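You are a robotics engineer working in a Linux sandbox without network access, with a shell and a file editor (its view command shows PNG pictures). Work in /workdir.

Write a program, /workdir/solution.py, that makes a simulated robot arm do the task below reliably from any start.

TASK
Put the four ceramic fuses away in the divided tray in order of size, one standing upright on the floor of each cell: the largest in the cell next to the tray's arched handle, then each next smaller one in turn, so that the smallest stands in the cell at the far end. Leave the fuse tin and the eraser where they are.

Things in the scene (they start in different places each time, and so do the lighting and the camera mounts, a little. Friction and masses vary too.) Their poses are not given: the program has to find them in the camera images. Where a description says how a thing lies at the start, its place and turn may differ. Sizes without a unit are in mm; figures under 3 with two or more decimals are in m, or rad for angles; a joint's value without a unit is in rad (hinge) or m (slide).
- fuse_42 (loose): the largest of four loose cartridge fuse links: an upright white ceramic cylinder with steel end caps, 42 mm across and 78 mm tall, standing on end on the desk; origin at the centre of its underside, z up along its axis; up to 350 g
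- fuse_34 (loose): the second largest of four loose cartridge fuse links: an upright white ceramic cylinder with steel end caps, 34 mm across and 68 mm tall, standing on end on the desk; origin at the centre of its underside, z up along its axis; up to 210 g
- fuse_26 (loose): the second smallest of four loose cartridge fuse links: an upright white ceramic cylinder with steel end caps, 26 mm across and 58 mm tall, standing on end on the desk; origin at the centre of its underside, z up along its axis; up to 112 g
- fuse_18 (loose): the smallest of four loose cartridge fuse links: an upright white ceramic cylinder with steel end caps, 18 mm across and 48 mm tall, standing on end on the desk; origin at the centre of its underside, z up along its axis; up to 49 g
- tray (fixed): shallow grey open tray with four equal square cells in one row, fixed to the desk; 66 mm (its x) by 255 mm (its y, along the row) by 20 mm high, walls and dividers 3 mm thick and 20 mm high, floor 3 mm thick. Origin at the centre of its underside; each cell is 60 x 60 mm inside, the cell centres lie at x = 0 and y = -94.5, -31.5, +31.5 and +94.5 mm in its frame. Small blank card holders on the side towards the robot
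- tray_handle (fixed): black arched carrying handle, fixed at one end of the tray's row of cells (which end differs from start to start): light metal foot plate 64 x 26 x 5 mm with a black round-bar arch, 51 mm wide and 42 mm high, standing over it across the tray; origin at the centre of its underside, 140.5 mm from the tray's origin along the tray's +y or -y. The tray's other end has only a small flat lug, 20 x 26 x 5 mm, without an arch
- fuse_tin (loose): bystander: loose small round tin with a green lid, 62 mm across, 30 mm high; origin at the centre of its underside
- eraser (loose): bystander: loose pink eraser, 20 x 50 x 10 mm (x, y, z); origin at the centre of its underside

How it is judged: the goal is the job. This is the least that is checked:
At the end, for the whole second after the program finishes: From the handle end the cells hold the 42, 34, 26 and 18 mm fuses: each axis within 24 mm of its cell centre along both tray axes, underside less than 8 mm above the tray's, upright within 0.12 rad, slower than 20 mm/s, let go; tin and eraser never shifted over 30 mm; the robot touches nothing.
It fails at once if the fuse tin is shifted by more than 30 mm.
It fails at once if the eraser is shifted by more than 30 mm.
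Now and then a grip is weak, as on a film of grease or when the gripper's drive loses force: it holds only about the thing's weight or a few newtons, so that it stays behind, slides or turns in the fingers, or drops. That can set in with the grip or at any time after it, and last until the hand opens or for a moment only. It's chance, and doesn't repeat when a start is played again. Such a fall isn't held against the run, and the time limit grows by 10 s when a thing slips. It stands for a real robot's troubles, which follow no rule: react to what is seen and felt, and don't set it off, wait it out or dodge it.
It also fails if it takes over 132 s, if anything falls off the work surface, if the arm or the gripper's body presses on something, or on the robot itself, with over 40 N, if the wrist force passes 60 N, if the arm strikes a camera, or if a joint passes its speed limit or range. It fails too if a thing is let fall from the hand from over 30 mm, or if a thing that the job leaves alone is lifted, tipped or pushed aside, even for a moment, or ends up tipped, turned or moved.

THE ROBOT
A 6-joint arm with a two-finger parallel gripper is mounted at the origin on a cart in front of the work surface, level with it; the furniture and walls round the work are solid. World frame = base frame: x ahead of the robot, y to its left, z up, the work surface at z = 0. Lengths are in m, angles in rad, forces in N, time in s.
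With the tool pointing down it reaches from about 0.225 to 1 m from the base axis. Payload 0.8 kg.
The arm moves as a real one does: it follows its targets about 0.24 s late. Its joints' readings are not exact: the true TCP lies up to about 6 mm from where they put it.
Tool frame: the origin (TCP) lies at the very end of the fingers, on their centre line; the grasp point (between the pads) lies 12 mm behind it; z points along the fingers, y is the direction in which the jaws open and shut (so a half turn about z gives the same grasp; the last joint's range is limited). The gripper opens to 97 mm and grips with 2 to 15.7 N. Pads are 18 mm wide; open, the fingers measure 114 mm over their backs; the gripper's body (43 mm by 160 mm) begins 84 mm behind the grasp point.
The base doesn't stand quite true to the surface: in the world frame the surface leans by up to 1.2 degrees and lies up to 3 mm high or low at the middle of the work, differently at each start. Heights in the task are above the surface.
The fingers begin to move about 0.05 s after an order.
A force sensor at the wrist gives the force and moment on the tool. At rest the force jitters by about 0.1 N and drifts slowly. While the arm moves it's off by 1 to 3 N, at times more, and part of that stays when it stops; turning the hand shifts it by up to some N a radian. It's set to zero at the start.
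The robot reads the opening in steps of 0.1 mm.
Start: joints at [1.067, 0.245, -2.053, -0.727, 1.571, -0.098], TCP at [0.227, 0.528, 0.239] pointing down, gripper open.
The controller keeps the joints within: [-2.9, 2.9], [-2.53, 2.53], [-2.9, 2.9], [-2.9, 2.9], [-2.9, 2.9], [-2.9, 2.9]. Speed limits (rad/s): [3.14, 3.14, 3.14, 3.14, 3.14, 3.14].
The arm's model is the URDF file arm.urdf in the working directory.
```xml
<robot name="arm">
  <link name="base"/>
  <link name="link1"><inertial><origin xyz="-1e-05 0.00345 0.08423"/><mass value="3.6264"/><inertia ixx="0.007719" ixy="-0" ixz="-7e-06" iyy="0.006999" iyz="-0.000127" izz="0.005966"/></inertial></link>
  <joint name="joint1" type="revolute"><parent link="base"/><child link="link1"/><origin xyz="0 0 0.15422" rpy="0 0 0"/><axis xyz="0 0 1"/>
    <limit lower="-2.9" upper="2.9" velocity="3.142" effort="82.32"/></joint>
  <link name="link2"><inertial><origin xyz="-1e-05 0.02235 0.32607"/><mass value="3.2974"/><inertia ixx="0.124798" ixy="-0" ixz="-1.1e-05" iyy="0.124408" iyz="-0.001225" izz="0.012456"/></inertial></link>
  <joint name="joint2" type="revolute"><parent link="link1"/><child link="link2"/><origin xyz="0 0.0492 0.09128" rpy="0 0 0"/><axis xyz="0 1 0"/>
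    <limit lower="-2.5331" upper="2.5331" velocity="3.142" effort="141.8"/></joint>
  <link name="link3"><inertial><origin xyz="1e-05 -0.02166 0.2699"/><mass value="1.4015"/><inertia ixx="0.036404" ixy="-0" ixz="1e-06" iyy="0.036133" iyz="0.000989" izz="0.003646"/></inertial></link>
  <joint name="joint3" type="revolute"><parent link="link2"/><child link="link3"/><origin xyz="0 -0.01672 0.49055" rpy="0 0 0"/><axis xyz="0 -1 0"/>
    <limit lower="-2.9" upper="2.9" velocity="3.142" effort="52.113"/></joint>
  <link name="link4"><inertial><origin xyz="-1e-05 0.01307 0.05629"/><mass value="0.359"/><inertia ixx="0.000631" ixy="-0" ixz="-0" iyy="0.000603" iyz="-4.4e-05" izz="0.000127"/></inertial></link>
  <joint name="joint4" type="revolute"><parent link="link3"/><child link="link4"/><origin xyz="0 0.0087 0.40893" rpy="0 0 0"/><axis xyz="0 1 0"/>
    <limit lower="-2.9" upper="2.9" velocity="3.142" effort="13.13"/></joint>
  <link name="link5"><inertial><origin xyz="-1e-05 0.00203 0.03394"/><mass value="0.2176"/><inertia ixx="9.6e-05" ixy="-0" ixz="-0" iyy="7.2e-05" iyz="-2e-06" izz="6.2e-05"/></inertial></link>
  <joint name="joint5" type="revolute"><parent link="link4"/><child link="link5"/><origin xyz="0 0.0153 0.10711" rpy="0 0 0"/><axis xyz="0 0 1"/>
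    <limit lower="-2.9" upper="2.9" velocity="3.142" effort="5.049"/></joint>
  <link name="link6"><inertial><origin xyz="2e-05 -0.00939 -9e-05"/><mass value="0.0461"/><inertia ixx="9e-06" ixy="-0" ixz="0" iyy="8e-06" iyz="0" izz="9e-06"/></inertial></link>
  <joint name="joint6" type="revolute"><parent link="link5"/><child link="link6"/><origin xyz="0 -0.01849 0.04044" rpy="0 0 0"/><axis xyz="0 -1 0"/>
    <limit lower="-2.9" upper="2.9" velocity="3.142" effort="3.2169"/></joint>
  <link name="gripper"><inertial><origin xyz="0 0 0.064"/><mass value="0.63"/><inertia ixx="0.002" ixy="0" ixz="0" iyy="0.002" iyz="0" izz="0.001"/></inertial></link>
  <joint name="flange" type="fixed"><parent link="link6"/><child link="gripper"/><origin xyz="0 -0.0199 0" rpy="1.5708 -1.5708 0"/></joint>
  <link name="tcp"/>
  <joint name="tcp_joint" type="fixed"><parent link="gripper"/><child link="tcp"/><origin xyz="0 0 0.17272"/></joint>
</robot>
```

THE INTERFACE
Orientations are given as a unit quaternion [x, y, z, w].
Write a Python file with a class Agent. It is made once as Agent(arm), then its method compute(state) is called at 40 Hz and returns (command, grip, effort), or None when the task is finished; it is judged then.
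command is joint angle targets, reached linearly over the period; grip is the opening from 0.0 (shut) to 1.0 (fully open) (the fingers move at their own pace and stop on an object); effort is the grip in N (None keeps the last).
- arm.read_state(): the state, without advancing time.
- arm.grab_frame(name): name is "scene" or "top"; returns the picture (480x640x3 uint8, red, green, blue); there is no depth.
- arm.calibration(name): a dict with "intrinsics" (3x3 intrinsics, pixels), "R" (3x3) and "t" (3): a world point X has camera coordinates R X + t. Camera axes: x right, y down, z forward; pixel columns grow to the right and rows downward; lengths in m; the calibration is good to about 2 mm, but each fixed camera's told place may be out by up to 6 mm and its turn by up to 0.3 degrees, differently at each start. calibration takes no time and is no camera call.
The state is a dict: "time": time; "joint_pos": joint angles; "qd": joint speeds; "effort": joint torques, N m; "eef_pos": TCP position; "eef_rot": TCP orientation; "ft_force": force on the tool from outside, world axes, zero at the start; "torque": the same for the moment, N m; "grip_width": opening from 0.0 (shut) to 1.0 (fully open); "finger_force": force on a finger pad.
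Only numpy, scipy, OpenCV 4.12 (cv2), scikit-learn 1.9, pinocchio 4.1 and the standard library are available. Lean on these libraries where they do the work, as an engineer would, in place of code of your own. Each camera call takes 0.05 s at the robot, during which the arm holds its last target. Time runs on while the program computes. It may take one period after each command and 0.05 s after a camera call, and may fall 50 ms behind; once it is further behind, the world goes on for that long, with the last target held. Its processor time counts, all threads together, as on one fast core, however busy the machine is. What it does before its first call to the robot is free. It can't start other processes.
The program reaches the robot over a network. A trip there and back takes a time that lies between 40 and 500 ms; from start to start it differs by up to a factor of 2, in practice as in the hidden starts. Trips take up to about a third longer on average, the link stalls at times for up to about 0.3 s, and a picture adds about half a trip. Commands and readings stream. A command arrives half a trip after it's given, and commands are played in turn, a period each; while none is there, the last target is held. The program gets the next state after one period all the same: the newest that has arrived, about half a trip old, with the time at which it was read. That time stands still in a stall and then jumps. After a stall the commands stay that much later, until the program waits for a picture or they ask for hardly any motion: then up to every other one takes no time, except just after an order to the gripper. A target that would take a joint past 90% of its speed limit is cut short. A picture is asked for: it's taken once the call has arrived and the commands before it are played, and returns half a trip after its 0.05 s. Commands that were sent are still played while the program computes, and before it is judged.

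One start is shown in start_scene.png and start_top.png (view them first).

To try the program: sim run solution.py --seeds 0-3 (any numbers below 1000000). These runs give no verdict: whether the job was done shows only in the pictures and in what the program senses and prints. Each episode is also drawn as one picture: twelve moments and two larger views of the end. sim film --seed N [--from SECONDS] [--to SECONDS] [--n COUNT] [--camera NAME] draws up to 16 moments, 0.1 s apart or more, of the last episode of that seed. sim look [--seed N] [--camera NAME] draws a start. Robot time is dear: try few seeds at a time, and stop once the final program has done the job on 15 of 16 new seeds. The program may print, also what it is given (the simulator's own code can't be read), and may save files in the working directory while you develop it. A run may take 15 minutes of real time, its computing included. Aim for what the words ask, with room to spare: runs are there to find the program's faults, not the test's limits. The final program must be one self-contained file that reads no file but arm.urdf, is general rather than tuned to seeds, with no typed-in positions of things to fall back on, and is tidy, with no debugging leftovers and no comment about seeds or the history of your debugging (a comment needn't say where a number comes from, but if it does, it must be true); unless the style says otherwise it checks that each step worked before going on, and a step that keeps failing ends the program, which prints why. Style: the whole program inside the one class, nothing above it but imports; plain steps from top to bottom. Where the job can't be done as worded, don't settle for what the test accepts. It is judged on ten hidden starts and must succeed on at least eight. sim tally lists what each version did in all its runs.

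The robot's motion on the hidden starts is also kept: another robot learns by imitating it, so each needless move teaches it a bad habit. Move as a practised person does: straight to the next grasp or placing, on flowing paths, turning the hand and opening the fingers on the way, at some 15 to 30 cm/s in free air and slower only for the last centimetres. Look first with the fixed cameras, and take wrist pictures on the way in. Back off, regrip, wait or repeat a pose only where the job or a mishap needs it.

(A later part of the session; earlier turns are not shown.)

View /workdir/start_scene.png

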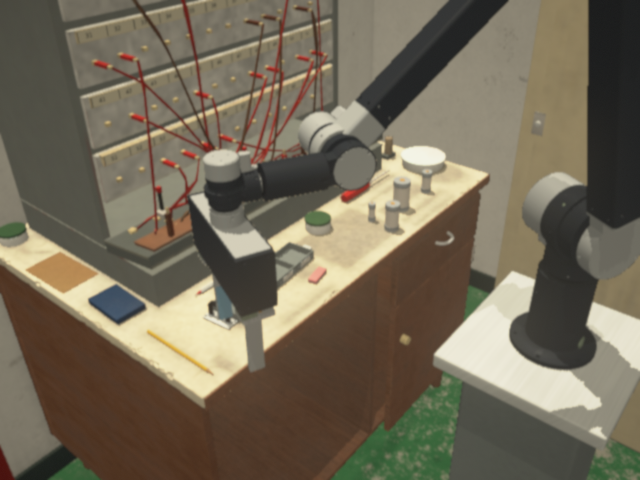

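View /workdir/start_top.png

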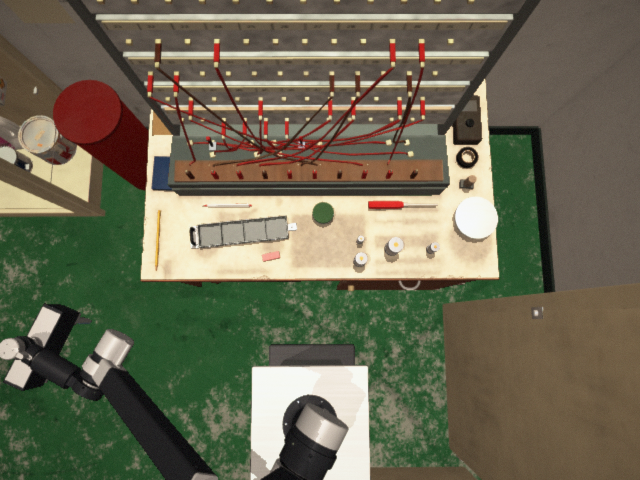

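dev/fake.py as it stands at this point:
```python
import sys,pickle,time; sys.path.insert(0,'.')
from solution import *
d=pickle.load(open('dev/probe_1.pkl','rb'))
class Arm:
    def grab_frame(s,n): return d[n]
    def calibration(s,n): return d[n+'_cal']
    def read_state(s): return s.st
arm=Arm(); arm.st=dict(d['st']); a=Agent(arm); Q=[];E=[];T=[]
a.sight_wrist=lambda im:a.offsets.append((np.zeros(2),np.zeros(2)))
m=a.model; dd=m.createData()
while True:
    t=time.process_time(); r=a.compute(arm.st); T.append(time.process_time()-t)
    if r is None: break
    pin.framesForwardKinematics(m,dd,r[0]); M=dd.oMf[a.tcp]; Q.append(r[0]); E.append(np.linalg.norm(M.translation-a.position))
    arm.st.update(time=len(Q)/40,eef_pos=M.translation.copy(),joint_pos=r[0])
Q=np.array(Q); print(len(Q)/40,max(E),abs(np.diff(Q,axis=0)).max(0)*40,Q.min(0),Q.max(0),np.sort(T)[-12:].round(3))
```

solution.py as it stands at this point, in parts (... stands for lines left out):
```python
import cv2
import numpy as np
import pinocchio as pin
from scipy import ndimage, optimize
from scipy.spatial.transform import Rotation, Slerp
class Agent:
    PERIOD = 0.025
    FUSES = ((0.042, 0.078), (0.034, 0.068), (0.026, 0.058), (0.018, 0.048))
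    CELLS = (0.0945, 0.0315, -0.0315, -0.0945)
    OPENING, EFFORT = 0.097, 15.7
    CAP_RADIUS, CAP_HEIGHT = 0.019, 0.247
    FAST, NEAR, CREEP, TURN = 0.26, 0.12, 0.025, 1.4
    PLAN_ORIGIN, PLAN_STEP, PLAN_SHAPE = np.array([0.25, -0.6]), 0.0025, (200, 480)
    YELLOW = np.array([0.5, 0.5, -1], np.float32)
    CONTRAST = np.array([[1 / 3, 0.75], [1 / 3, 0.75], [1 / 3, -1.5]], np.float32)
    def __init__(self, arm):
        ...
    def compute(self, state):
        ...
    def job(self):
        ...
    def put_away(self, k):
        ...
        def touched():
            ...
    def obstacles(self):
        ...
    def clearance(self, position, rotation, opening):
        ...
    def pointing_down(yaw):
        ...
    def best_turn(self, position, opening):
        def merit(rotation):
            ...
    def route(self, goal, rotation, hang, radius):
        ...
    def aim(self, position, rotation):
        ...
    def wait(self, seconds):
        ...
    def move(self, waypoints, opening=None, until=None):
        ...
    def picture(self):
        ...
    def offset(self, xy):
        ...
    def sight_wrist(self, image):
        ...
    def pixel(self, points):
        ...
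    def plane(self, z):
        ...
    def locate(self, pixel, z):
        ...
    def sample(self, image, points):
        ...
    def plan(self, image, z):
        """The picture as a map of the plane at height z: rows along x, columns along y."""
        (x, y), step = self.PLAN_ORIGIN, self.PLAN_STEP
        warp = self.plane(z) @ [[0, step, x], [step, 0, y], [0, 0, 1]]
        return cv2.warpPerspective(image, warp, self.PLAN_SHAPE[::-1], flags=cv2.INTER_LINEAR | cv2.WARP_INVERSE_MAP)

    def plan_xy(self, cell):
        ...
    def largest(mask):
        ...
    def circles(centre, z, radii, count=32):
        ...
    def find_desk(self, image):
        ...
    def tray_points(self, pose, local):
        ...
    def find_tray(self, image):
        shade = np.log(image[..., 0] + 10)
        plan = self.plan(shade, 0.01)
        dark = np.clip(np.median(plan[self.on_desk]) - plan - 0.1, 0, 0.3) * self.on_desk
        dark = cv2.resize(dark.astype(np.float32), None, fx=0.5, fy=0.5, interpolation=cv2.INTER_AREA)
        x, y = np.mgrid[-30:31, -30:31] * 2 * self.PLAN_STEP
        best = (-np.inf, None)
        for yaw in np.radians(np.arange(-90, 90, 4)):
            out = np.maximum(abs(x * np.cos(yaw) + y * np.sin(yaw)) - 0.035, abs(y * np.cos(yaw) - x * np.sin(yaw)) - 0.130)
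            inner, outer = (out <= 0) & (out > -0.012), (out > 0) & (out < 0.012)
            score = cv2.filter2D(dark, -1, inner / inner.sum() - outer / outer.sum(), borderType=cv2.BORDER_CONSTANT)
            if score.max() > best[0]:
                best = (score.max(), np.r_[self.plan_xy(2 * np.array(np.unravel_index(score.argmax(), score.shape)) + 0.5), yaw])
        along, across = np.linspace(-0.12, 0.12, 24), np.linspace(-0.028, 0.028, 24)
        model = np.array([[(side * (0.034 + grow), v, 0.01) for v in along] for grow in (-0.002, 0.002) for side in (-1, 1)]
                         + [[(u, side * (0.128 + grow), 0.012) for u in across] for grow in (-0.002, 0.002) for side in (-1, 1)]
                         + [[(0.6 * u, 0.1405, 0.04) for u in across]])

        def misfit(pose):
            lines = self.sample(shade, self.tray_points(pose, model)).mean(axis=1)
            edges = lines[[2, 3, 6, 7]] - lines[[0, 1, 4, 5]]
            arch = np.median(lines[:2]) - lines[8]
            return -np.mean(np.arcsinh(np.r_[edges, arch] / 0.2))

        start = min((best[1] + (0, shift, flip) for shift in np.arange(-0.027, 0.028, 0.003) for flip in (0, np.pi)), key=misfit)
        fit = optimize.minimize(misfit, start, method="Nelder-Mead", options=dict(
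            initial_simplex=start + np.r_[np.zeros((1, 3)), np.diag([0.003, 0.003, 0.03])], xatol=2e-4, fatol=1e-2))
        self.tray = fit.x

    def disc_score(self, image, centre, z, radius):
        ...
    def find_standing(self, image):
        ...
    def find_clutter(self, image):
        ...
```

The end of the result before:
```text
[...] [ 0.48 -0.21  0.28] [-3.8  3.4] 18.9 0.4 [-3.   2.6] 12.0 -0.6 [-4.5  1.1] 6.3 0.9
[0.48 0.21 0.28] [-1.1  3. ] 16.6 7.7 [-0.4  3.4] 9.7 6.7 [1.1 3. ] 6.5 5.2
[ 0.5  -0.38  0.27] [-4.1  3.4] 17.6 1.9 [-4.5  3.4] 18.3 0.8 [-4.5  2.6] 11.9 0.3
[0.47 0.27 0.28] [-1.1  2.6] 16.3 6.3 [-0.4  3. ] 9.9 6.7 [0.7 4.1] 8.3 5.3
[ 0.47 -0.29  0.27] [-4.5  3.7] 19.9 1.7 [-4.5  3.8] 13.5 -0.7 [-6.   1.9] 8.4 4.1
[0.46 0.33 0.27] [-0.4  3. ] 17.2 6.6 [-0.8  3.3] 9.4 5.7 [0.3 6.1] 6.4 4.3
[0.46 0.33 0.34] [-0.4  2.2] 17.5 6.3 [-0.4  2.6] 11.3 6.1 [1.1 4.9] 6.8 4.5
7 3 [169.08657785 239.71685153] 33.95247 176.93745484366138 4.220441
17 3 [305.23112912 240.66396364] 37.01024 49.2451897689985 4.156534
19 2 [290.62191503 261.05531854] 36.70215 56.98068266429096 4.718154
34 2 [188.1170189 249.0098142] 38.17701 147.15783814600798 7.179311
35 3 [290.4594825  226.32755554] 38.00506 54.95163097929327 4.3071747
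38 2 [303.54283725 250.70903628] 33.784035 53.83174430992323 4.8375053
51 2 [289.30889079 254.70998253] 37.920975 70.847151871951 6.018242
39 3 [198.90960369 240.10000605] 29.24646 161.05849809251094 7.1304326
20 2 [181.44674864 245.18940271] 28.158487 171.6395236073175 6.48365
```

```bash
cd /workdir; cp solution.py dev/v1.py; cat > solution.py <<'E'
import itertools

import cv2
import numpy as np
import pinocchio as pin
from scipy import ndimage, optimize
from scipy.spatial.transform import Rotation, Slerp


class Agent:
    """Puts four fuses upright into the tray's cells, the largest next to the handle.

    Everything is planned where the top camera sees it. The round cap on the wrist, seen by the same
    camera, gives the offset from there to the arm's own coordinates. Heights are found by touch.
    """

    PERIOD = 0.025
    FUSES = ((0.042, 0.078), (0.034, 0.068), (0.026, 0.058), (0.018, 0.048))  # diameter, height
    GRIP_DEPTHS = (0.036, 0.034, 0.031, 0.026)  # fingertips below the fuse's top
    CELLS = (0.0945, 0.0315, -0.0315, -0.0945)  # along the tray's y, which here points to the handle
    FLOOR, WALL, HANDLE_Y = 0.003, 0.02, 0.1405
    OPENING, EFFORT = 0.097, 15.7
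    CAP_RADIUS, CAP_HEIGHT = 0.017, 0.247  # the wrist cap, on the tool's axis behind the TCP
    FREE, CARRY, NEAR, CREEP, TURN = 0.28, 0.22, 0.14, 0.02, 1.3  # m/s, and rad/s for TURN
    TRIES = 6
    UP = np.array([0.0, 0.0, 1.0])
    PLAN_ORIGIN, PLAN_STEP, PLAN_SHAPE = np.array([0.25, -0.6]), 0.0025, (200, 480)  # map of the reach ahead
    YELLOW = np.array([0.5, 0.5, -1], np.float32)
    CONTRAST = np.array([[1 / 3, 0.75], [1 / 3, 0.75], [1 / 3, -1.5]], np.float32)  # brightness, yellowness

    def __init__(self, arm):
        cv2.setNumThreads(1)
        self.arm = arm
        self.model = pin.buildModelFromUrdf("arm.urdf")
        self.data = self.model.createData()
        self.tcp = self.model.getFrameId("tcp")
        self.opening = self.OPENING
        self.sightings = []  # (x, y, offset in x, offset in y) of the wrist cap
        self.offset_fit = np.zeros((3, 2))
        self.fuses = {}  # index into FUSES: (centre, direction from underside to top)
        self.stowed = set()
        self.steps = self.job()

    def compute(self, state):
        self.state = state
        try:
            next(self.steps)
        except StopIteration:
            return None
        except RuntimeError as reason:
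            print(f"Stopped: {reason}")
            return None
        return self.joints, self.opening / self.OPENING, self.EFFORT

    # ---- The job. Each step is a generator that yields once per control period.

    def job(self):
        self.start()
        tries = [0] * len(self.FUSES)
        while len(self.stowed) < len(self.FUSES):
            k = min(set(self.fuses) - self.stowed)
            worked = yield from self.stow(k)
            if not worked or len(self.stowed) == len(self.FUSES):
                yield from self.survey()
        print("All four fuses stand in their cells.")

    def start(self):
        self.joints = np.array(self.state["joint_pos"])
        self.position, self.rotation = np.array(self.state["eef_pos"]), Rotation.from_quat(self.state["eef_rot"])
        calibration = self.arm.calibration("top")
        self.camera = calibration["intrinsics"] @ np.c_[calibration["R"], calibration["t"]]
        image = self.picture()
        self.find_desk(image)
        self.find_tray(image)
        self.fuses = self.find_standing(image)
        if len(self.fuses) < len(self.FUSES):
            raise RuntimeError("not all four fuses are to be seen")
        self.find_clutter(image)

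    def stow(self, k):
        """Take a standing fuse to its cell."""
        (diameter, height), depth = self.FUSES[k], self.GRIP_DEPTHS[k]
        pick = self.fuses[k][0] + (height / 2 - depth) * self.UP
        place = self.cell(k) + (height - depth) * self.UP
        rotation = self.best_turn(k, pick, diameter + 0.026, self.rotation)
        if not (yield from self.grasp(k, pick, rotation, diameter)):
            return False
        rotation = self.best_turn(k, place, diameter + 0.012, rotation)
        if not (yield from self.set_down(place, rotation, height - depth, diameter / 2)):
            return False
        self.fuses[k] = (self.cell(k) + height / 2 * self.UP, self.UP)
        self.stowed.add(k)
        return True

    def grasp(self, k, target, rotation, width, feel=False):
        """Come down on a fuse from above and close on it."""
        opening = min(width + 0.026, self.OPENING)
        route = self.route(target, rotation, self.FREE)
        route = yield from self.sight_on_the_way(route, target, self.FUSES[k][1] + 0.015, opening)
        if feel:
            touched = yield from self.move(route + self.descent(target, rotation), opening, self.contact())
        else:
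            yield from self.move(route + [(target, rotation, self.NEAR)], opening)
        yield from self.wait(0.2)
        for attempt in range(3):
            self.opening = 0.0
            yield from self.wait(0.15)
            if attempt == 0 and self.is_vertical(rotation):
                self.sight_wrist()
            yield from self.wait(1.5, lambda: self.state["finger_force"] > 0.8 * self.EFFORT)
            yield from self.wait(0.1)
            fits = abs(self.width() - width) < 0.003
            if fits and self.state["finger_force"] > 0.8 * self.EFFORT:
                del self.fuses[k]
                return True
            print(f"Bad grip: {self.width() * 1000:.1f} mm wide, {self.state['finger_force']:.1f} N.")
            self.opening = opening
            yield from self.wait(1.5, lambda: self.width() > opening - 0.005)
            if not fits:
                break
        return False

    def set_down(self, target, rotation, hang, radius):
        """Carry the held fuse, which hangs so far below the TCP, and lower it until it is felt to stand."""
        width = self.width()
        touched = self.contact()
        lost = lambda: self.width() < width - 0.003 and self.state["finger_force"] < 1
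        route = self.route(target, rotation, self.CARRY, hang, radius)
        route = yield from self.sight_on_the_way(route, target, target[2] + 0.03, until=lost)
        arriving = lambda: np.linalg.norm(self.position[:2] - target[:2]) < 0.001
        felt = lost() or (yield from self.move(route + self.descent(target, rotation), until=lambda: lost() or (touched() and arriving())))
        if lost():
            print("The fuse slipped out of the fingers.")
            return False
        yield from self.wait(0 if felt else 0.4, touched)
        height = self.state["eef_pos"][2]
        print("contact", self.state["time"], felt, round(height - target[2], 4))
        self.opening = min(width + 0.012, self.OPENING)
        self.aim(np.r_[target[:2], height], rotation)
        yield from self.wait(0.1)
        return True

    def sight_on_the_way(self, route, target, height, opening=None, until=None):
        """If the wrist has not been seen near the target yet, follow the route and sight it there.

        Returns what is left of the route.
        """
        rotation = route[-1][1]
        if not self.is_vertical(rotation) or any(np.linalg.norm(seen[:2] - target[:2]) < 0.3 and abs(seen[1] - target[1]) < 0.2 for seen in self.sightings):
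            return route
        if not (yield from self.move(route + [(np.r_[target[:2], height], rotation, self.NEAR)], opening, until)):
            yield from self.wait(0.1)
            self.sight_wrist()
        return []

    def survey(self):
        """Draw the hand back out of the camera's view of the desk and find all fuses anew."""
        aside = np.array([self.desk[0, 0] - 0.04, self.position[1], 0.16])
        rotation = min((self.pointing_down(yaw) for yaw in np.radians(np.arange(-30, 31, 10))),
                       key=lambda rotation: (rotation * self.rotation.inv()).magnitude())
        yield from self.move(self.route(aside, rotation, self.FREE))
        yield from self.wait(0.2)
        self.fuses = self.find_standing(self.picture())
        print({k: (v[0] - self.cell(k)).round(4) for k, v in self.fuses.items()})
        self.stowed = {k for k in self.stowed & set(self.fuses) if np.linalg.norm((self.fuses[k][0] - self.cell(k))[:2]) < 0.009}
        if len(self.fuses) < len(self.FUSES):
            raise RuntimeError("not all four fuses are to be seen")

    # ---- Planning

    def cell(self, k):
        return self.tray_points(self.tray, [0, self.CELLS[k], self.FLOOR])

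    def obstacles(self, leave_out=None):
        """What stands on the desk, as upright cylinders: rows of x, y, radius, height."""
        rows = [self.clutter]
        for k, (centre, axis) in self.fuses.items():
            diameter, height = self.FUSES[k]
            if k != leave_out:
                top = centre[2] + (height if abs(axis[2]) > 0.9 else diameter) / 2
                rows += [[(*(centre + share * (height - diameter / 2) * axis)[:2], diameter / 2, top) for share in (-0.5, 0, 0.5)]]
        return np.vstack(rows)

    def clearance(self, things, position, rotation, opening):
        """The least gap between the hand and the things or the switchboard behind the desk's free strip."""
        fingers = [(x, side * (opening / 2 + y), z) for x in (-0.009, 0, 0.009) for side in (-1, 1)
                   for y, z in ((0.0085, 0), (0.011, -0.03), (0.015, -0.06))]
        body = list(itertools.product((-0.022, 0.022), (-0.08, -0.04, 0, 0.04, 0.08), (-0.096, -0.17)))
        points = position + rotation.apply(fingers + body)
        things = things[np.linalg.norm(things[:, :2] - position[:2], axis=1) < 0.2]
        beside = np.linalg.norm(points[:, None, :2] - things[:, :2], axis=2) - things[:, 2]
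        return np.maximum(beside, points[:, None, 2] - things[:, 3]).min(initial=self.desk[1, 0] - points[:, 0].max())

    @staticmethod
    def pointing_down(yaw):
        """The jaws open along y for yaw 0."""
        return Rotation.from_euler("xz", [np.pi, yaw])

    @staticmethod
    def is_vertical(rotation):
        return rotation.as_matrix()[2, 2] < -0.999

    def best_turn(self, k, position, opening, before):
        """The turn of the upright hand that leaves room round the fingers and needs little turning."""
        things = self.obstacles(k)

        def merit(rotation):
            turn = (rotation * before.inv()).magnitude()
            return min(self.clearance(things, position, rotation, opening), 0.016) - 0.002 * turn - 0.003 * rotation.as_matrix()[0, 1] ** 2

        return max((self.pointing_down(yaw) for yaw in np.radians(np.arange(-80, 81, 10))), key=merit)

    def route(self, goal, rotation, speed, hang=0.0, radius=0.04):
        """Waypoints up from here and across to above the goal. A load is carried low, round tall things if there is room."""
        start, things = self.position, self.obstacles()
        share = np.linspace(0, 1, 25)[:, None]
        across = goal[:2] - start[:2]
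        side = np.array([-across[1], across[0]]) * min(1, 0.45 / (np.linalg.norm(across) + 1e-9))
        bows = np.array(list(itertools.product(np.linspace(-0.3, 0.3, 7) if hang else [0], repeat=2)))[:, :, None, None]
        lines = start[:2] + share * across + 3 * share * (1 - share) * (bows[:, 0] * (1 - share) + bows[:, 1] * share) * side
        tops = np.full(self.PLAN_SHAPE, self.WALL, np.float32)
        for x, y, size, top in things[things[:, 3].argsort()]:
            row, column = self.plan_cell([x, y])
            cv2.circle(tops, (column, row), round((size + radius + 0.015) / self.PLAN_STEP), top, -1)
        heights = tops[tuple(np.moveaxis(self.plan_cell(lines), -1, 0))] + hang + 0.032
        heights[:, 0], heights[:, -1] = np.maximum(heights[:, 0], start[2]), np.maximum(heights[:, -1], goal[2])
        heights = np.minimum(np.maximum.accumulate(heights, axis=1), np.maximum.accumulate(heights[:, ::-1], axis=1)[:, ::-1])
        heights = (heights[:, None] - 0.3 * np.linalg.norm(across) * abs(share - share.T)).max(axis=2)
        nearest, farthest = min(self.desk[0, 0] + 0.06, start[0], goal[0]), max(self.desk[1, 0] - 0.1, start[0], goal[0])
        astray = abs(lines[..., 0] - lines[..., 0].clip(nearest, farthest)).max(axis=1)
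        best = np.argmin(np.linalg.norm(np.diff(lines, axis=1), axis=2).sum(axis=1) + 2 * heights.mean(axis=1) + 20 * astray)
        turn = Slerp([0, 1], Rotation.concatenate([self.rotation, rotation]))
        return [(np.r_[lines[best, i], heights[best, i]], turn(share[i, 0]), speed if i else self.NEAR) for i in range(len(share))]

    def descent(self, target, rotation):
        """Waypoints that creep through the band of heights in which the surface may lie."""
        return [(target + 0.012 * self.UP, rotation, self.NEAR), (target - 0.016 * self.UP, rotation, self.CREEP)]

    # ---- Moving and feeling

    def move(self, waypoints, opening=None, until=None):
        """Follow (position, rotation, speed) waypoints with rounded corners. Returns whether until() ended it."""
        positions = np.array([self.position] + [position for position, _, _ in waypoints])
        rotations = Rotation.concatenate([self.rotation] + [rotation for _, rotation, _ in waypoints])
        spans = np.maximum(np.linalg.norm(np.diff(positions, axis=0), axis=1) / [speed for _, _, speed in waypoints],
                           (rotations[1:] * rotations[:-1].inv()).magnitude() / self.TURN)
        times = np.r_[0, np.cumsum(spans + 1e-6)]
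        window = np.hanning(15)[1:-1]
        ticks = np.clip(np.arange(2 - len(window), times[-1] / self.PERIOD + len(window)) * self.PERIOD, 0, times[-1])
        quats = Slerp(times, rotations)(ticks).as_quat()
        quats[1:] *= np.cumprod(np.sign((quats[1:] * quats[:-1]).sum(axis=1)))[:, None]
        columns = [np.interp(ticks, times, column) for column in positions.T] + list(quats.T)
        path = np.array([np.convolve(column, window / window.sum(), "valid") for column in columns]).T
        for i, pose in enumerate(path):
            if opening is not None and i * self.PERIOD > min(times[1] + 0.3, times[-1] / 2):
                self.opening = opening
            self.aim(pose[:3], Rotation.from_quat(pose[3:]))
            yield
            if until and until():
                return True
        return False

    def aim(self, position, rotation):
        """Set the joint targets for a TCP pose."""
        goal = pin.SE3(rotation.as_matrix(), position + self.offset(position))
        joints = self.joints.copy()
        for _ in range(3):
            jacobian = pin.computeFrameJacobian(self.model, self.data, joints, self.tcp)
            pin.framesForwardKinematics(self.model, self.data, joints)
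            error = pin.log6(self.data.oMf[self.tcp].actInv(goal)).vector
            joints += np.linalg.solve(jacobian.T @ jacobian + 1e-6 * np.eye(6), jacobian.T @ error)
        if abs(joints - self.joints).max() > 0.15 or (abs(joints) > self.model.upperPositionLimit).any():
            raise RuntimeError("the arm cannot follow the path")
        self.joints, self.position, self.rotation = joints, position, rotation

    def wait(self, seconds, until=None):
        for _ in range(round(seconds / self.PERIOD)):
            if until and until():
                return
            yield

    def width(self):
        return self.state["grip_width"] * self.OPENING

    def contact(self):
        """A test, to be called each period, for a fresh upward push on the hand."""
        forces = []

        def touched():
            forces.append(self.state["ft_force"][2])
            return forces[-1] > np.median(forces[-24:]) + 4

        return touched

    # ---- Seeing

    def picture(self):
        image = self.arm.grab_frame("top").astype(np.float32)
        self.state = self.arm.read_state()
        return image

    def offset(self, position):
        """From where the camera sees a point to where the arm has it."""
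        return np.r_[np.r_[1, position[:2]] @ self.offset_fit, 0]

    def sight_wrist(self):
        """Find the wrist cap in a new picture and refit the offset as a plane over the desk."""
        image = self.picture()
        pin.framesForwardKinematics(self.model, self.data, self.state["joint_pos"] - 0.06 * self.state["qd"])
        cap = self.data.oMf[self.tcp].act(-self.CAP_HEIGHT * self.UP)
        rings = self.circles(cap, self.CAP_RADIUS + np.array([-0.005, -0.002, 0.0005, 0.002]))
        shift = np.zeros(3)
        for step, count in ((0.002, 10), (0.0005, 4)):
            shifts = shift + step * np.mgrid[-count:count + 1, -count:count + 1, 0:1].reshape(3, -1).T
            colours = self.sample(image, shifts[:, None, None] + rings)
            scores = self.unlikeness(colours, np.median(colours[:, :1], axis=2, keepdims=True), 30) @ [-0.5, -1, 0.5, 0.5]
            shift = shifts[scores.argmax()]
        print("cap", cap.round(3), (shift * 1000).round(1), scores.max().round(), (self.offset(cap) * -1000).round(1), self.state["qd"].round(2))
        if scores.max() < 9:
            return
        self.sightings.append(np.r_[cap[:2], -shift[:2]])
        places, offsets = np.hsplit(np.array(self.sightings), 2)
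        terms = np.c_[np.ones(len(places)), places]
        before = self.offset(self.position)
        self.offset_fit = np.linalg.solve(terms.T @ terms + np.diag([0, 0.01, 0.01]), terms.T @ offsets)
        self.position = self.position + before - self.offset(self.position)

    def find_desk(self, image):
        """The free strip of the desk: the large bright area between its front edge and the switchboard."""
        red = self.plan(image, 0.0)[..., 0]
        threshold, _ = cv2.threshold(red.astype(np.uint8), 0, 255, cv2.THRESH_OTSU)
        labels, _ = ndimage.label(ndimage.binary_opening(red > threshold, iterations=2))
        bright = labels == 1 + np.bincount(labels.ravel(), minlength=2)[1:].argmax()
        columns = np.flatnonzero(bright.sum(axis=0) > 30)
        if len(columns) < 100:
            raise RuntimeError("the desk is not to be seen")
        front = int(np.median(bright[:, columns].argmax(axis=0)))
        back = len(bright) - 1 - int(np.percentile(bright[::-1, columns].argmax(axis=0), 60))
        self.desk = self.plan_xy([(front, columns[0]), (back, columns[-1])])
        self.on_desk = np.zeros(self.PLAN_SHAPE, bool)
        self.on_desk[front + 3:back - 2, columns[0] + 3:columns[-1] - 2] = True

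    def find_tray(self, image):
        """The tray's x, y and yaw: first a dark rectangle, then a fit of its four edges and the black arch."""
        shade = np.log(image[..., 0] + 10)
        plan = self.plan(shade, self.WALL / 2)
        dark = np.clip(np.median(plan[self.on_desk]) - plan - 0.1, 0, 0.3) * self.on_desk
        dark = cv2.resize(dark, None, fx=0.5, fy=0.5, interpolation=cv2.INTER_AREA)
        x, y = np.mgrid[-30:31, -30:31] * 2 * self.PLAN_STEP
        found = []
        for yaw in np.radians(np.arange(-90, 90, 4)):
            out = np.maximum(abs(x * np.cos(yaw) + y * np.sin(yaw)) - 0.035, abs(y * np.cos(yaw) - x * np.sin(yaw)) - 0.13)
            inner, outer = (out <= 0) & (out > -0.012), (out > 0) & (out < 0.012)
            score = cv2.filter2D(dark, -1, inner / inner.sum() - outer / outer.sum(), borderType=cv2.BORDER_CONSTANT)
            found.append((score.max(), *self.plan_xy(2 * np.array(np.unravel_index(score.argmax(), score.shape)) + 0.5), yaw))
        rough = np.array(max(found)[1:])
        along, across = np.linspace(-0.12, 0.12, 24), np.linspace(-0.028, 0.028, 24)
        borders = list(itertools.product((-0.002, 0.002), (-1, 1)))
        model = np.array([[(side * (0.034 + grow), v, 0.01) for v in along] for grow, side in borders]
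                         + [[(u, side * (0.128 + grow), 0.012) for u in across] for grow, side in borders]
                         + [[(0.6 * u, self.HANDLE_Y, 0.04) for u in across]])

        def misfit(pose):
            lines = self.sample(shade, self.tray_points(pose, model)).mean(axis=1)
            edges, arch = lines[[2, 3, 6, 7]] - lines[[0, 1, 4, 5]], lines[:2].mean() - lines[8]
            return -np.arcsinh(np.r_[edges, arch] / 0.2).mean()

        row = np.array([-np.sin(rough[2]), np.cos(rough[2]), 0])
        start = min((rough + shift * row + (0, 0, flip) for shift in np.arange(-0.027, 0.028, 0.003) for flip in (0, np.pi)), key=misfit)
        simplex = start + np.r_[np.zeros((1, 3)), np.diag([0.003, 0.003, 0.03])]
        fit = optimize.minimize(misfit, start, method="Nelder-Mead", options=dict(initial_simplex=simplex, xatol=2e-4, fatol=1e-2))
        if fit.fun > -0.6:
            raise RuntimeError("the tray is not to be seen")
        self.tray = fit.x

    def find_standing(self, image):
        """The upright fuses, each known by the grey disc of its top with a brass dot at the centre."""
        yellow = image @ self.YELLOW * np.clip(180 / (cv2.blur(image[..., 0], (3, 3)) + 1), 1, 2.5)
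        dots = cv2.GaussianBlur(yellow, None, 0.7) - cv2.GaussianBlur(yellow, None, 1.6)
        apart = np.hypot(*np.mgrid[-3:4, -3:4])
        enclosed = yellow > cv2.dilate(yellow, np.uint8(abs(apart - 2.4) < 0.7)) - 12
        spots = []
        for row, column in np.argwhere((dots == cv2.dilate(dots, np.ones((3, 3)))) & (dots > 10) & enclosed):
            xy = self.locate((column, row), 0.06)[:2]
            if (xy > self.desk[0]).all() and (xy < self.desk[1]).all():
                weight = np.maximum(dots[row - 3:row + 4, column - 3:column + 4], 0) * (apart < (2.5 if dots[row, column] > 30 else 1.5))
                spots.append(np.array(ndimage.center_of_mass(weight))[::-1] + (column - 3, row - 3))
        scores = np.array([[self.top_score(image, self.locate(spot, height), diameter / 2) for spot in spots] for diameter, height in self.FUSES])
        self.scores = scores
        pairs = zip(*optimize.linear_sum_assignment(np.maximum(scores - 28, 0), maximize=True))
        return {int(k): (self.locate(spots[j], self.FUSES[k][1]) - self.FUSES[k][1] / 2 * self.UP, self.UP) for k, j in pairs if scores[k, j] > 28}

    def top_score(self, image, centre, radius):
        """How well a fuse's top fits here: even grey up to the rim, something else outside, yellow in the middle."""
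        rings = self.sample(image, self.circles(centre, [0, 0.64 * radius, radius - 0.0025, radius + 0.002]))
        rings *= np.clip(160 / (np.median(rings[1]) + 1), 1, 2.5)
        grey = np.median(rings[1], axis=0)
        brass = min((rings[0, 0] - grey) @ self.YELLOW, 40)
        return self.unlikeness(rings[1:], grey, 50) @ [-0.2, -0.8, 1] + 0.5 * brass - max(np.ptp(grey) - 40, 0)

    def find_clutter(self, image):
        """The tray, its handle, and whatever else is not of the desk's colour, as obstacles."""
        red, green, blue = np.log(self.plan(image, self.WALL) + 10).transpose(2, 0, 1)
        bluer, redder = (tint - np.median(tint[self.on_desk]) for tint in (blue - red, red - green))
        mask = ndimage.binary_opening(self.on_desk & ((bluer > 0.08) | (blue > red) | (abs(redder) > 0.15)), np.ones((5, 5)))
        xy = self.plan_xy(2 * np.argwhere(mask[::2, ::2]))
        keep = ~self.over_tray(xy, 0.008, 0.035)
        for k, (centre, _) in self.fuses.items():
            diameter, height = self.FUSES[k]
            for z in (0, height / 2, height):
                keep &= np.linalg.norm(xy - self.locate(self.pixel(np.r_[centre[:2], z]), self.WALL)[:2], axis=1) > diameter / 2 + 0.004
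        walls = [(u, v, 0) for u in np.linspace(-0.0315, 0.0315, 8) for v in np.linspace(-0.126, 0.126, 5)]
        walls += [(u, v, 0) for u in (-0.0315, 0.0315) for v in np.linspace(-0.126, 0.126, 29)]
        arch = [(u, self.HANDLE_Y, 0) for u in np.linspace(-0.022, 0.022, 7)]
        self.clutter = np.array([(*point, 0.003, 0.03) for point in xy[keep]]
                                + [(*point[:2], 0.002, self.WALL) for point in self.tray_points(self.tray, walls)]
                                + [(*point[:2], 0.004, 0.045) for point in self.tray_points(self.tray, arch)])

    # ---- Geometry

    @staticmethod
    def tray_points(pose, local):
        c, s = np.cos(pose[2]), np.sin(pose[2])
        return np.asarray(local) @ np.array([[c, s, 0], [-s, c, 0], [0, 0, 1]]) + [pose[0], pose[1], 0]

    def over_tray(self, xy, side_margin, end_margin):
        c, s = np.cos(self.tray[2]), np.sin(self.tray[2])
        return (abs((xy - self.tray[:2]) @ [[c, -s], [s, c]]) < (0.033 + side_margin, 0.1275 + end_margin)).all(axis=-1)

    @staticmethod
    def circles(centre, radii):
        turn = np.linspace(0, 2 * np.pi, 32, endpoint=False)
        return centre + np.asarray(radii)[:, None, None] * np.c_[np.cos(turn), np.sin(turn), 0 * turn]

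    def unlikeness(self, colours, reference, limit):
        """The mean, over each row of colours, of their capped distance from a reference."""
        return np.minimum(np.linalg.norm((colours - reference) @ self.CONTRAST, axis=-1), limit).mean(axis=-1)

    def pixel(self, points):
        seen = points @ self.camera[:, :3].T + self.camera[:, 3]
        return seen[..., :2] / seen[..., 2:]

    def plane(self, z):
        """The homography from (x, y) at height z to pixels."""
        return np.c_[self.camera[:, :2], self.camera[:, 2] * z + self.camera[:, 3]]

    def locate(self, pixel, z):
        point = np.linalg.solve(self.plane(z), [*pixel, 1.0])
        return np.r_[point[:2] / point[2], z]

    def sample(self, image, points):
        """The picture's values at an array of world points."""
        pixels = self.pixel(points).astype(np.float32)
        values = cv2.remap(image, pixels.reshape(-1, pixels.shape[-2], 2), None, cv2.INTER_LINEAR, borderMode=cv2.BORDER_REPLICATE)
        return values.reshape(pixels.shape[:-1] + image.shape[2:])

    def plan(self, image, z):
        """The picture as a map of the plane at height z: rows along x, columns along y."""
        (x, y), step = self.PLAN_ORIGIN, self.PLAN_STEP
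        warp = self.plane(z) @ [[0, step, x], [step, 0, y], [0, 0, 1]]
        return cv2.warpPerspective(image, warp, self.PLAN_SHAPE[::-1], flags=cv2.INTER_LINEAR | cv2.WARP_INVERSE_MAP)

    def plan_xy(self, cells):
        return self.PLAN_ORIGIN + self.PLAN_STEP * np.asarray(cells)

    def plan_cell(self, xy):
        return np.rint((xy - self.PLAN_ORIGIN) / self.PLAN_STEP).astype(int).clip(0, np.array(self.PLAN_SHAPE) - 1)
E
cat > dev/fake.py <<'E'
import sys,pickle,time; sys.path.insert(0,'.')
import cv2,numpy as np,pinocchio as pin
exec(open('solution.py').read()+''.join(open(f).read() for f in sys.argv[2:]))
d=pickle.load(open('dev/probe_1.pkl','rb'))
lo,hi=map(int,sys.argv[1].split('-')); out=[]
for seed in range(lo,hi+1):
  img=cv2.imread(f'dev/top_{seed}.png')[...,::-1].copy()
  class Arm:
    def grab_frame(s,n): return img
    def calibration(s,n): return d[n+'_cal']
    def read_state(s): return s.st
  arm=Arm(); arm.st=dict(d['st']); a=Agent(arm); Q=[];P=[];T=[]
  import builtins; pr=builtins.print; builtins.print=lambda *x: pr(*x) if 'Stopped' in str(x[0]) else None
  a.sight_wrist=lambda:a.sightings.append(np.r_[a.position[:2],0,0])
  def survey():
    yield
  a.survey=survey
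  g=a.grasp; W=[0]; CL=[]
  def grasp(k,t,r,w,*x,**kw):
    W[0]=w; CL.append(a.clearance(a.obstacles(k),t,r,w+.026)); return g(k,t,r,w,*x,**kw)
  a.grasp=grasp
  m=a.model; dd=m.createData()
  while True:
    t=time.process_time(); r=a.compute(arm.st); T.append(time.process_time()-t)
    if r is None: break
    pin.framesForwardKinematics(m,dd,r[0]); M=dd.oMf[a.tcp]; Q.append(r[0]); P.append(np.r_[M.translation,r[1]==0,dd.oMi[4].translation[2]])
    arm.st.update(time=len(Q)/40,eef_pos=M.translation.copy(),joint_pos=r[0],grip_width=max(r[1],W[0]/.097),finger_force=15.7*(r[1]==0))
  builtins.print=pr
  Q=np.array(Q);P=np.array(P); print(seed,len(Q)/40,abs(np.diff(Q,axis=0)).max().round(3)*40,Q[:,5].min().round(1),Q[:,5].max().round(1),np.sort(T)[-3:].round(3),np.round(CL,3),a.scores.max(1).round(),P[:,4].min().round(2))
  b=cv2.resize(img[...,::-1],None,fx=2,fy=2)
  for p in P:
    if p[3]: u=a.pixel(np.r_[p[:2],0.02])*2; cv2.circle(b,(int(u[0]),int(u[1])),1,(255-min(255,int((p[2]-.06)*3000)),0,min(255,int((p[2]-.06)*3000))),-1)
  out.append(b[370:580,320:960])
out=out[:18]; out+=[out[0]*0]*(-len(out)%3)
cv2.imwrite('dev/z.png',np.vstack([np.hstack(out[i:i+3]) for i in range(0,len(out),3)]))
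E
OMP_NUM_THREADS=1 python dev/fake.py 0-79
```

View /workdir/dev/z.png

```text
0 34.875 0.68 -1.1 0.6 [0.043 0.044 0.371] [0.059 0.067 0.033 0.075] [57. 60. 58. 55.] 0.22
1 37.45 1.4000000000000001 -0.6 1.1 [0.039 0.04  0.322] [0.038 0.032 0.021 0.088] [56. 55. 55. 48.] 0.22
2 36.125 0.72 -1.5 0.7 [0.027 0.03  0.26 ] [0.018 0.045 0.019 0.058] [52. 54. 53. 49.] 0.22
3 35.025 1.08 -0.6 1.1 [0.03  0.03  0.243] [0.018 0.047 0.041 0.052] [56. 54. 57. 58.] 0.22
4 36.85 0.64 -1.1 0.1 [0.029 0.029 0.304] [0.019 0.044 0.084 0.047] [63. 56. 51. 43.] 0.22
5 36.55 0.8 -0.9 1.3 [0.03  0.033 0.3  ] [0.034 0.019 0.085 0.03 ] [53. 51. 55. 62.] 0.22
6 33.025 0.8 -1.3 -0.0 [0.031 0.031 0.267] [0.025 0.019 0.018 0.022] [54. 56. 45. 55.] 0.22
7 36.2 0.64 -1.0 0.2 [0.03  0.033 0.271] [0.034 0.046 0.086 0.02 ] [50. 52. 58. 50.] 0.22
8 35.1 1.1600000000000001 -0.8 1.1 [0.029 0.03  0.312] [0.056 0.046 0.018 0.046] [57. 59. 58. 51.] 0.22
9 34.675 0.8799999999999999 -0.9 0.9 [0.03  0.03  0.272] [0.024 0.018 0.046 0.018] [50. 51. 57. 43.] 0.22
10 34.95 0.6 -1.2 -0.1 [0.028 0.029 0.234] [0.034 0.027 0.018 0.04 ] [57. 56. 57. 47.] 0.22
11 34.95 0.72 -0.9 0.3 [0.028 0.031 0.261] [0.037 0.027 0.054 0.017] [56. 61. 55. 61.] 0.22
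12 38.075 0.64 -1.1 0.1 [0.029 0.03  0.262] [0.067 0.037 0.058 0.02 ] [59. 57. 54. 61.] 0.22
13 34.975 0.72 -1.0 0.4 [0.027 0.032 0.226] [0.044 0.038 0.078 0.017] [60. 58. 62. 43.] 0.22
14 34.375 0.9199999999999999 -1.2 0.9 [0.03  0.033 0.252] [0.027 0.064 0.035 0.018] [58. 57. 54. 53.] 0.22
15 36.275 1.12 -0.9 1.7 [0.029 0.029 0.264] [0.02  0.033 0.036 0.104] [57. 61. 55. 55.] 0.22
16 36.025 0.72 -1.1 0.5 [0.028 0.029 0.248] [0.045 0.049 0.04  0.088] [52. 60. 51. 46.] 0.22
17 35.175 1.04 -0.3 1.4 [0.028 0.029 0.234] [0.018 0.029 0.031 0.074] [53. 56. 52. 45.] 0.22
18 36.0 0.8 -1.2 -0.1 [0.03  0.03  0.237] [0.034 0.024 0.016 0.046] [55. 57. 59. 52.] 0.22
19 34.1 0.68 -1.0 -0.1 [0.028 0.031 0.264] [0.037 0.034 0.047 0.045] [54. 53. 51. 47.] 0.22
20 35.35 0.72 -0.9 0.1 [0.047 0.049 0.253] [0.022 0.076 0.04  0.016] [54. 55. 51. 44.] 0.22
21 32.8 1.28 -1.4 0.2 [0.046 0.047 0.393] [0.035 0.052 0.02  0.049] [49. 51. 51. 50.] 0.22
22 34.15 0.72 -1.1 0.1 [0.028 0.029 0.32 ] [0.048 0.043 0.075 0.082] [51. 58. 49. 57.] 0.22
23 36.05 0.68 -1.1 0.6 [0.031 0.031 0.272] [0.017 0.034 0.056 0.069] [55. 58. 58. 55.] 0.22
24 35.7 0.68 -1.1 0.4 [0.059 0.059 0.331] [0.024 0.085 0.041 0.018] [64. 62. 64. 55.] 0.22
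25 31.425 0.64 -1.1 0.3 [0.056 0.06  0.394] [0.022 0.046 0.034 0.045] [54. 53. 60. 45.] 0.22
26 31.525 1.12 -1.2 -0.0 [0.057 0.059 0.397] [0.016 0.058 0.05  0.043] [54. 54. 53. 59.] 0.22
27 34.1 0.68 -1.1 0.6 [0.057 0.061 0.408] [0.038 0.024 0.02  0.096] [56. 54. 59. 50.] 0.22
28 35.625 0.68 -1.0 0.0 [0.03  0.033 0.292] [0.055 0.024 0.061 0.048] [56. 58. 63. 56.] 0.22
29 35.925 0.68 -1.6 0.5 [0.04  0.048 0.244] [0.053 0.048 0.019 0.028] [59. 59. 61. 61.] 0.22
30 35.25 0.68 -1.1 0.1 [0.047 0.048 0.35 ] [0.029 0.083 0.038 0.078] [51. 57. 52. 53.] 0.22
31 34.5 0.68 -1.0 0.4 [0.029 0.031 0.29 ] [0.039 0.02  0.08  0.018] [59. 58. 59. 58.] 0.22
32 36.375 0.76 -1.0 0.5 [0.029 0.032 0.258] [0.027 0.042 0.016 0.088] [50. 59. 44. 48.] 0.22
33 36.625 0.8 -1.0 0.5 [0.028 0.029 0.272] [0.021 0.036 0.032 0.088] [54. 55. 44. 50.] 0.22
34 36.4 0.68 -1.1 0.5 [0.028 0.03  0.247] [0.036 0.046 0.093 0.038] [55. 60. 60. 62.] 0.22
35 35.475 0.9199999999999999 -1.0 1.0 [0.03  0.031 0.24 ] [0.042 0.034 0.088 0.049] [50. 55. 52. 55.] 0.22
36 35.775 0.72 -1.1 0.4 [0.031 0.032 0.254] [0.033 0.048 0.026 0.052] [54. 59. 60. 62.] 0.22
37 36.225 0.68 -1.1 0.5 [0.032 0.033 0.26 ] [0.045 0.028 0.06  0.042] [55. 51. 55. 50.] 0.22
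38 34.95 1.04 -0.6 1.5 [0.029 0.031 0.242] [0.018 0.035 0.046 0.088] [55. 52. 59. 57.] 0.22
39 35.3 0.64 -0.8 0.6 [0.031 0.032 0.268] [0.029 0.087 0.019 0.088] [56. 60. 62. 58.] 0.22
40 36.65 0.76 -1.3 0.6 [0.033 0.034 0.265] [0.024 0.019 0.016 0.088] [55. 56. 52. 53.] 0.22
41 34.975 0.72 -1.1 -0.1 [0.03  0.03  0.233] [0.022 0.036 0.07  0.071] [44. 57. 56. 60.] 0.22
42 35.325 0.8400000000000001 -1.2 0.4 [0.03 0.03 0.25] [0.027 0.052 0.028 0.088] [55. 53. 62. 55.] 0.22
43 35.4 1.08 -1.2 1.1 [0.029 0.03  0.261] [0.057 0.02  0.048 0.088] [47. 48. 48. 45.] 0.22
44 36.425 1.08 -1.0 1.0 [0.03  0.033 0.237] [0.035 0.069 0.038 0.02 ] [49. 52. 50. 52.] 0.22
45 35.05 0.8400000000000001 -1.0 1.1 [0.027 0.03  0.239] [0.034 0.018 0.054 0.052] [57. 53. 56. 48.] 0.22
46 35.075 0.68 -1.1 0.3 [0.03  0.035 0.254] [0.032 0.046 0.018 0.088] [57. 61. 61. 43.] 0.22
47 35.25 0.6 -1.1 -0.1 [0.027 0.03  0.246] [0.035 0.032 0.071 0.075] [61. 55. 60. 57.] 0.22
48 35.3 0.68 -1.0 0.2 [0.027 0.027 0.24 ] [0.025 0.028 0.017 0.076] [56. 52. 54. 49.] 0.22
49 36.1 1.24 -0.6 1.1 [0.025 0.027 0.235] [0.019 0.043 0.037 0.087] [50. 54. 57. 48.] 0.22
50 36.35 1.12 -1.1 1.2 [0.024 0.028 0.208] [0.03  0.063 0.025 0.072] [55. 57. 54. 53.] 0.22
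51 34.8 0.72 -1.0 -0.1 [0.028 0.028 0.267] [0.066 0.033 0.021 0.022] [54. 53. 54. 49.] 0.22
52 35.85 0.68 -1.1 0.6 [0.03  0.031 0.227] [0.034 0.085 0.034 0.071] [60. 60. 61. 57.] 0.22
53 34.125 0.96 -0.4 1.4 [0.032 0.032 0.242] [0.019 0.06  0.02  0.026] [56. 59. 63. 56.] 0.22
54 35.525 0.68 -1.5 0.1 [0.031 0.032 0.229] [0.036 0.016 0.093 0.048] [53. 48. 57. 43.] 0.22
55 36.45 0.64 -1.2 0.3 [0.031 0.032 0.262] [0.018 0.056 0.016 0.077] [56. 55. 51. 54.] 0.22
56 34.5 0.76 -1.2 0.2 [0.028 0.029 0.241] [0.029 0.028 0.078 0.047] [51. 52. 52. 49.] 0.22
57 33.85 0.64 -1.0 -0.0 [0.031 0.032 0.236] [0.038 0.028 0.075 0.029] [59. 59. 59. 53.] 0.22
58 35.2 0.64 -1.0 0.1 [0.03  0.033 0.229] [0.049 0.031 0.082 0.015] [56. 57. 55. 53.] 0.22
59 36.15 0.72 -1.1 0.2 [0.031 0.051 0.305] [0.022 0.079 0.022 0.088] [54. 60. 59. 44.] 0.22
60 35.25 1.12 -1.1 0.9 [0.031 0.032 0.25 ] [0.036 0.051 0.016 0.088] [61. 59. 60. 57.] 0.22
61 36.375 0.76 -1.2 1.1 [0.031 0.041 0.282] [0.018 0.022 0.045 0.057] [53. 57. 54. 63.] 0.22
62 36.2 0.76 -1.1 0.2 [0.028 0.03  0.267] [0.032 0.023 0.019 0.088] [61. 62. 64. 60.] 0.22
63 36.85 0.8400000000000001 -1.2 0.5 [0.028 0.028 0.225] [0.043 0.036 0.078 0.076] [54. 51. 55. 48.] 0.22
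64 37.775 0.76 -1.2 0.2 [0.027 0.028 0.252] [0.026 0.027 0.061 0.028] [49. 62. 46. 64.] 0.22
65 32.525 0.76 -1.0 0.0 [0.03  0.032 0.29 ] [0.02  0.042 0.054 0.032] [55. 60. 54. 48.] 0.22
66 35.775 0.96 -0.3 1.5 [0.028 0.033 0.293] [0.021 0.035 0.053 0.069] [53. 51. 57. 54.] 0.22
67 34.775 0.76 -1.1 0.4 [0.035 0.036 0.298] [0.017 0.018 0.066 0.053] [56. 54. 58. 55.] 0.22
68 36.85 0.8 -1.1 0.5 [0.03  0.035 0.282] [0.03  0.031 0.092 0.076] [58. 58. 55. 64.] 0.22
69 36.275 0.76 -1.2 0.5 [0.031 0.035 0.28 ] [0.018 0.022 0.039 0.068] [57. 58. 61. 54.] 0.22
70 37.825 0.8400000000000001 -0.8 1.2 [0.03  0.033 0.237] [0.028 0.019 0.041 0.052] [57. 53. 53. 51.] 0.22
71 35.175 0.72 -1.0 0.2 [0.029 0.031 0.275] [0.043 0.051 0.017 0.062] [50. 60. 53. 48.] 0.22
72 34.425 0.76 -1.1 -0.1 [0.03  0.032 0.247] [0.042 0.027 0.076 0.019] [50. 51. 47. 38.] 0.22
73 35.275 1.36 -0.8 1.1 [0.045 0.058 0.251] [0.042 0.04  0.038 0.068] [56. 51. 52. 63.] 0.22
74 35.575 0.6 -1.0 0.1 [0.03  0.032 0.272] [0.042 0.045 0.052 0.016] [58. 57. 56. 54.] 0.22
75 36.5 0.68 -1.2 0.5 [0.029 0.038 0.237] [0.045 0.044 0.047 0.066] [57. 52. 59. 46.] 0.22
76 36.95 0.72 -1.1 0.2 [0.033 0.039 0.259] [0.045 0.037 0.093 0.057] [59. 54. 56. 53.] 0.22
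77 34.375 1.24 -1.0 1.6 [0.038 0.04  0.245] [0.017 0.066 0.055 0.088] [55. 59. 53. 48.] 0.22
78 35.875 0.72 -1.2 0.3 [0.017 0.019 0.26 ] [0.016 0.072 0.096 0.037] [56. 60. 53. 62.] 0.22
79 34.575 0.76 -1.0 0.6 [0.032 0.036 0.236] [0.017 0.06  0.052 0.068] [52. 55. 57. 49.] 0.22
```

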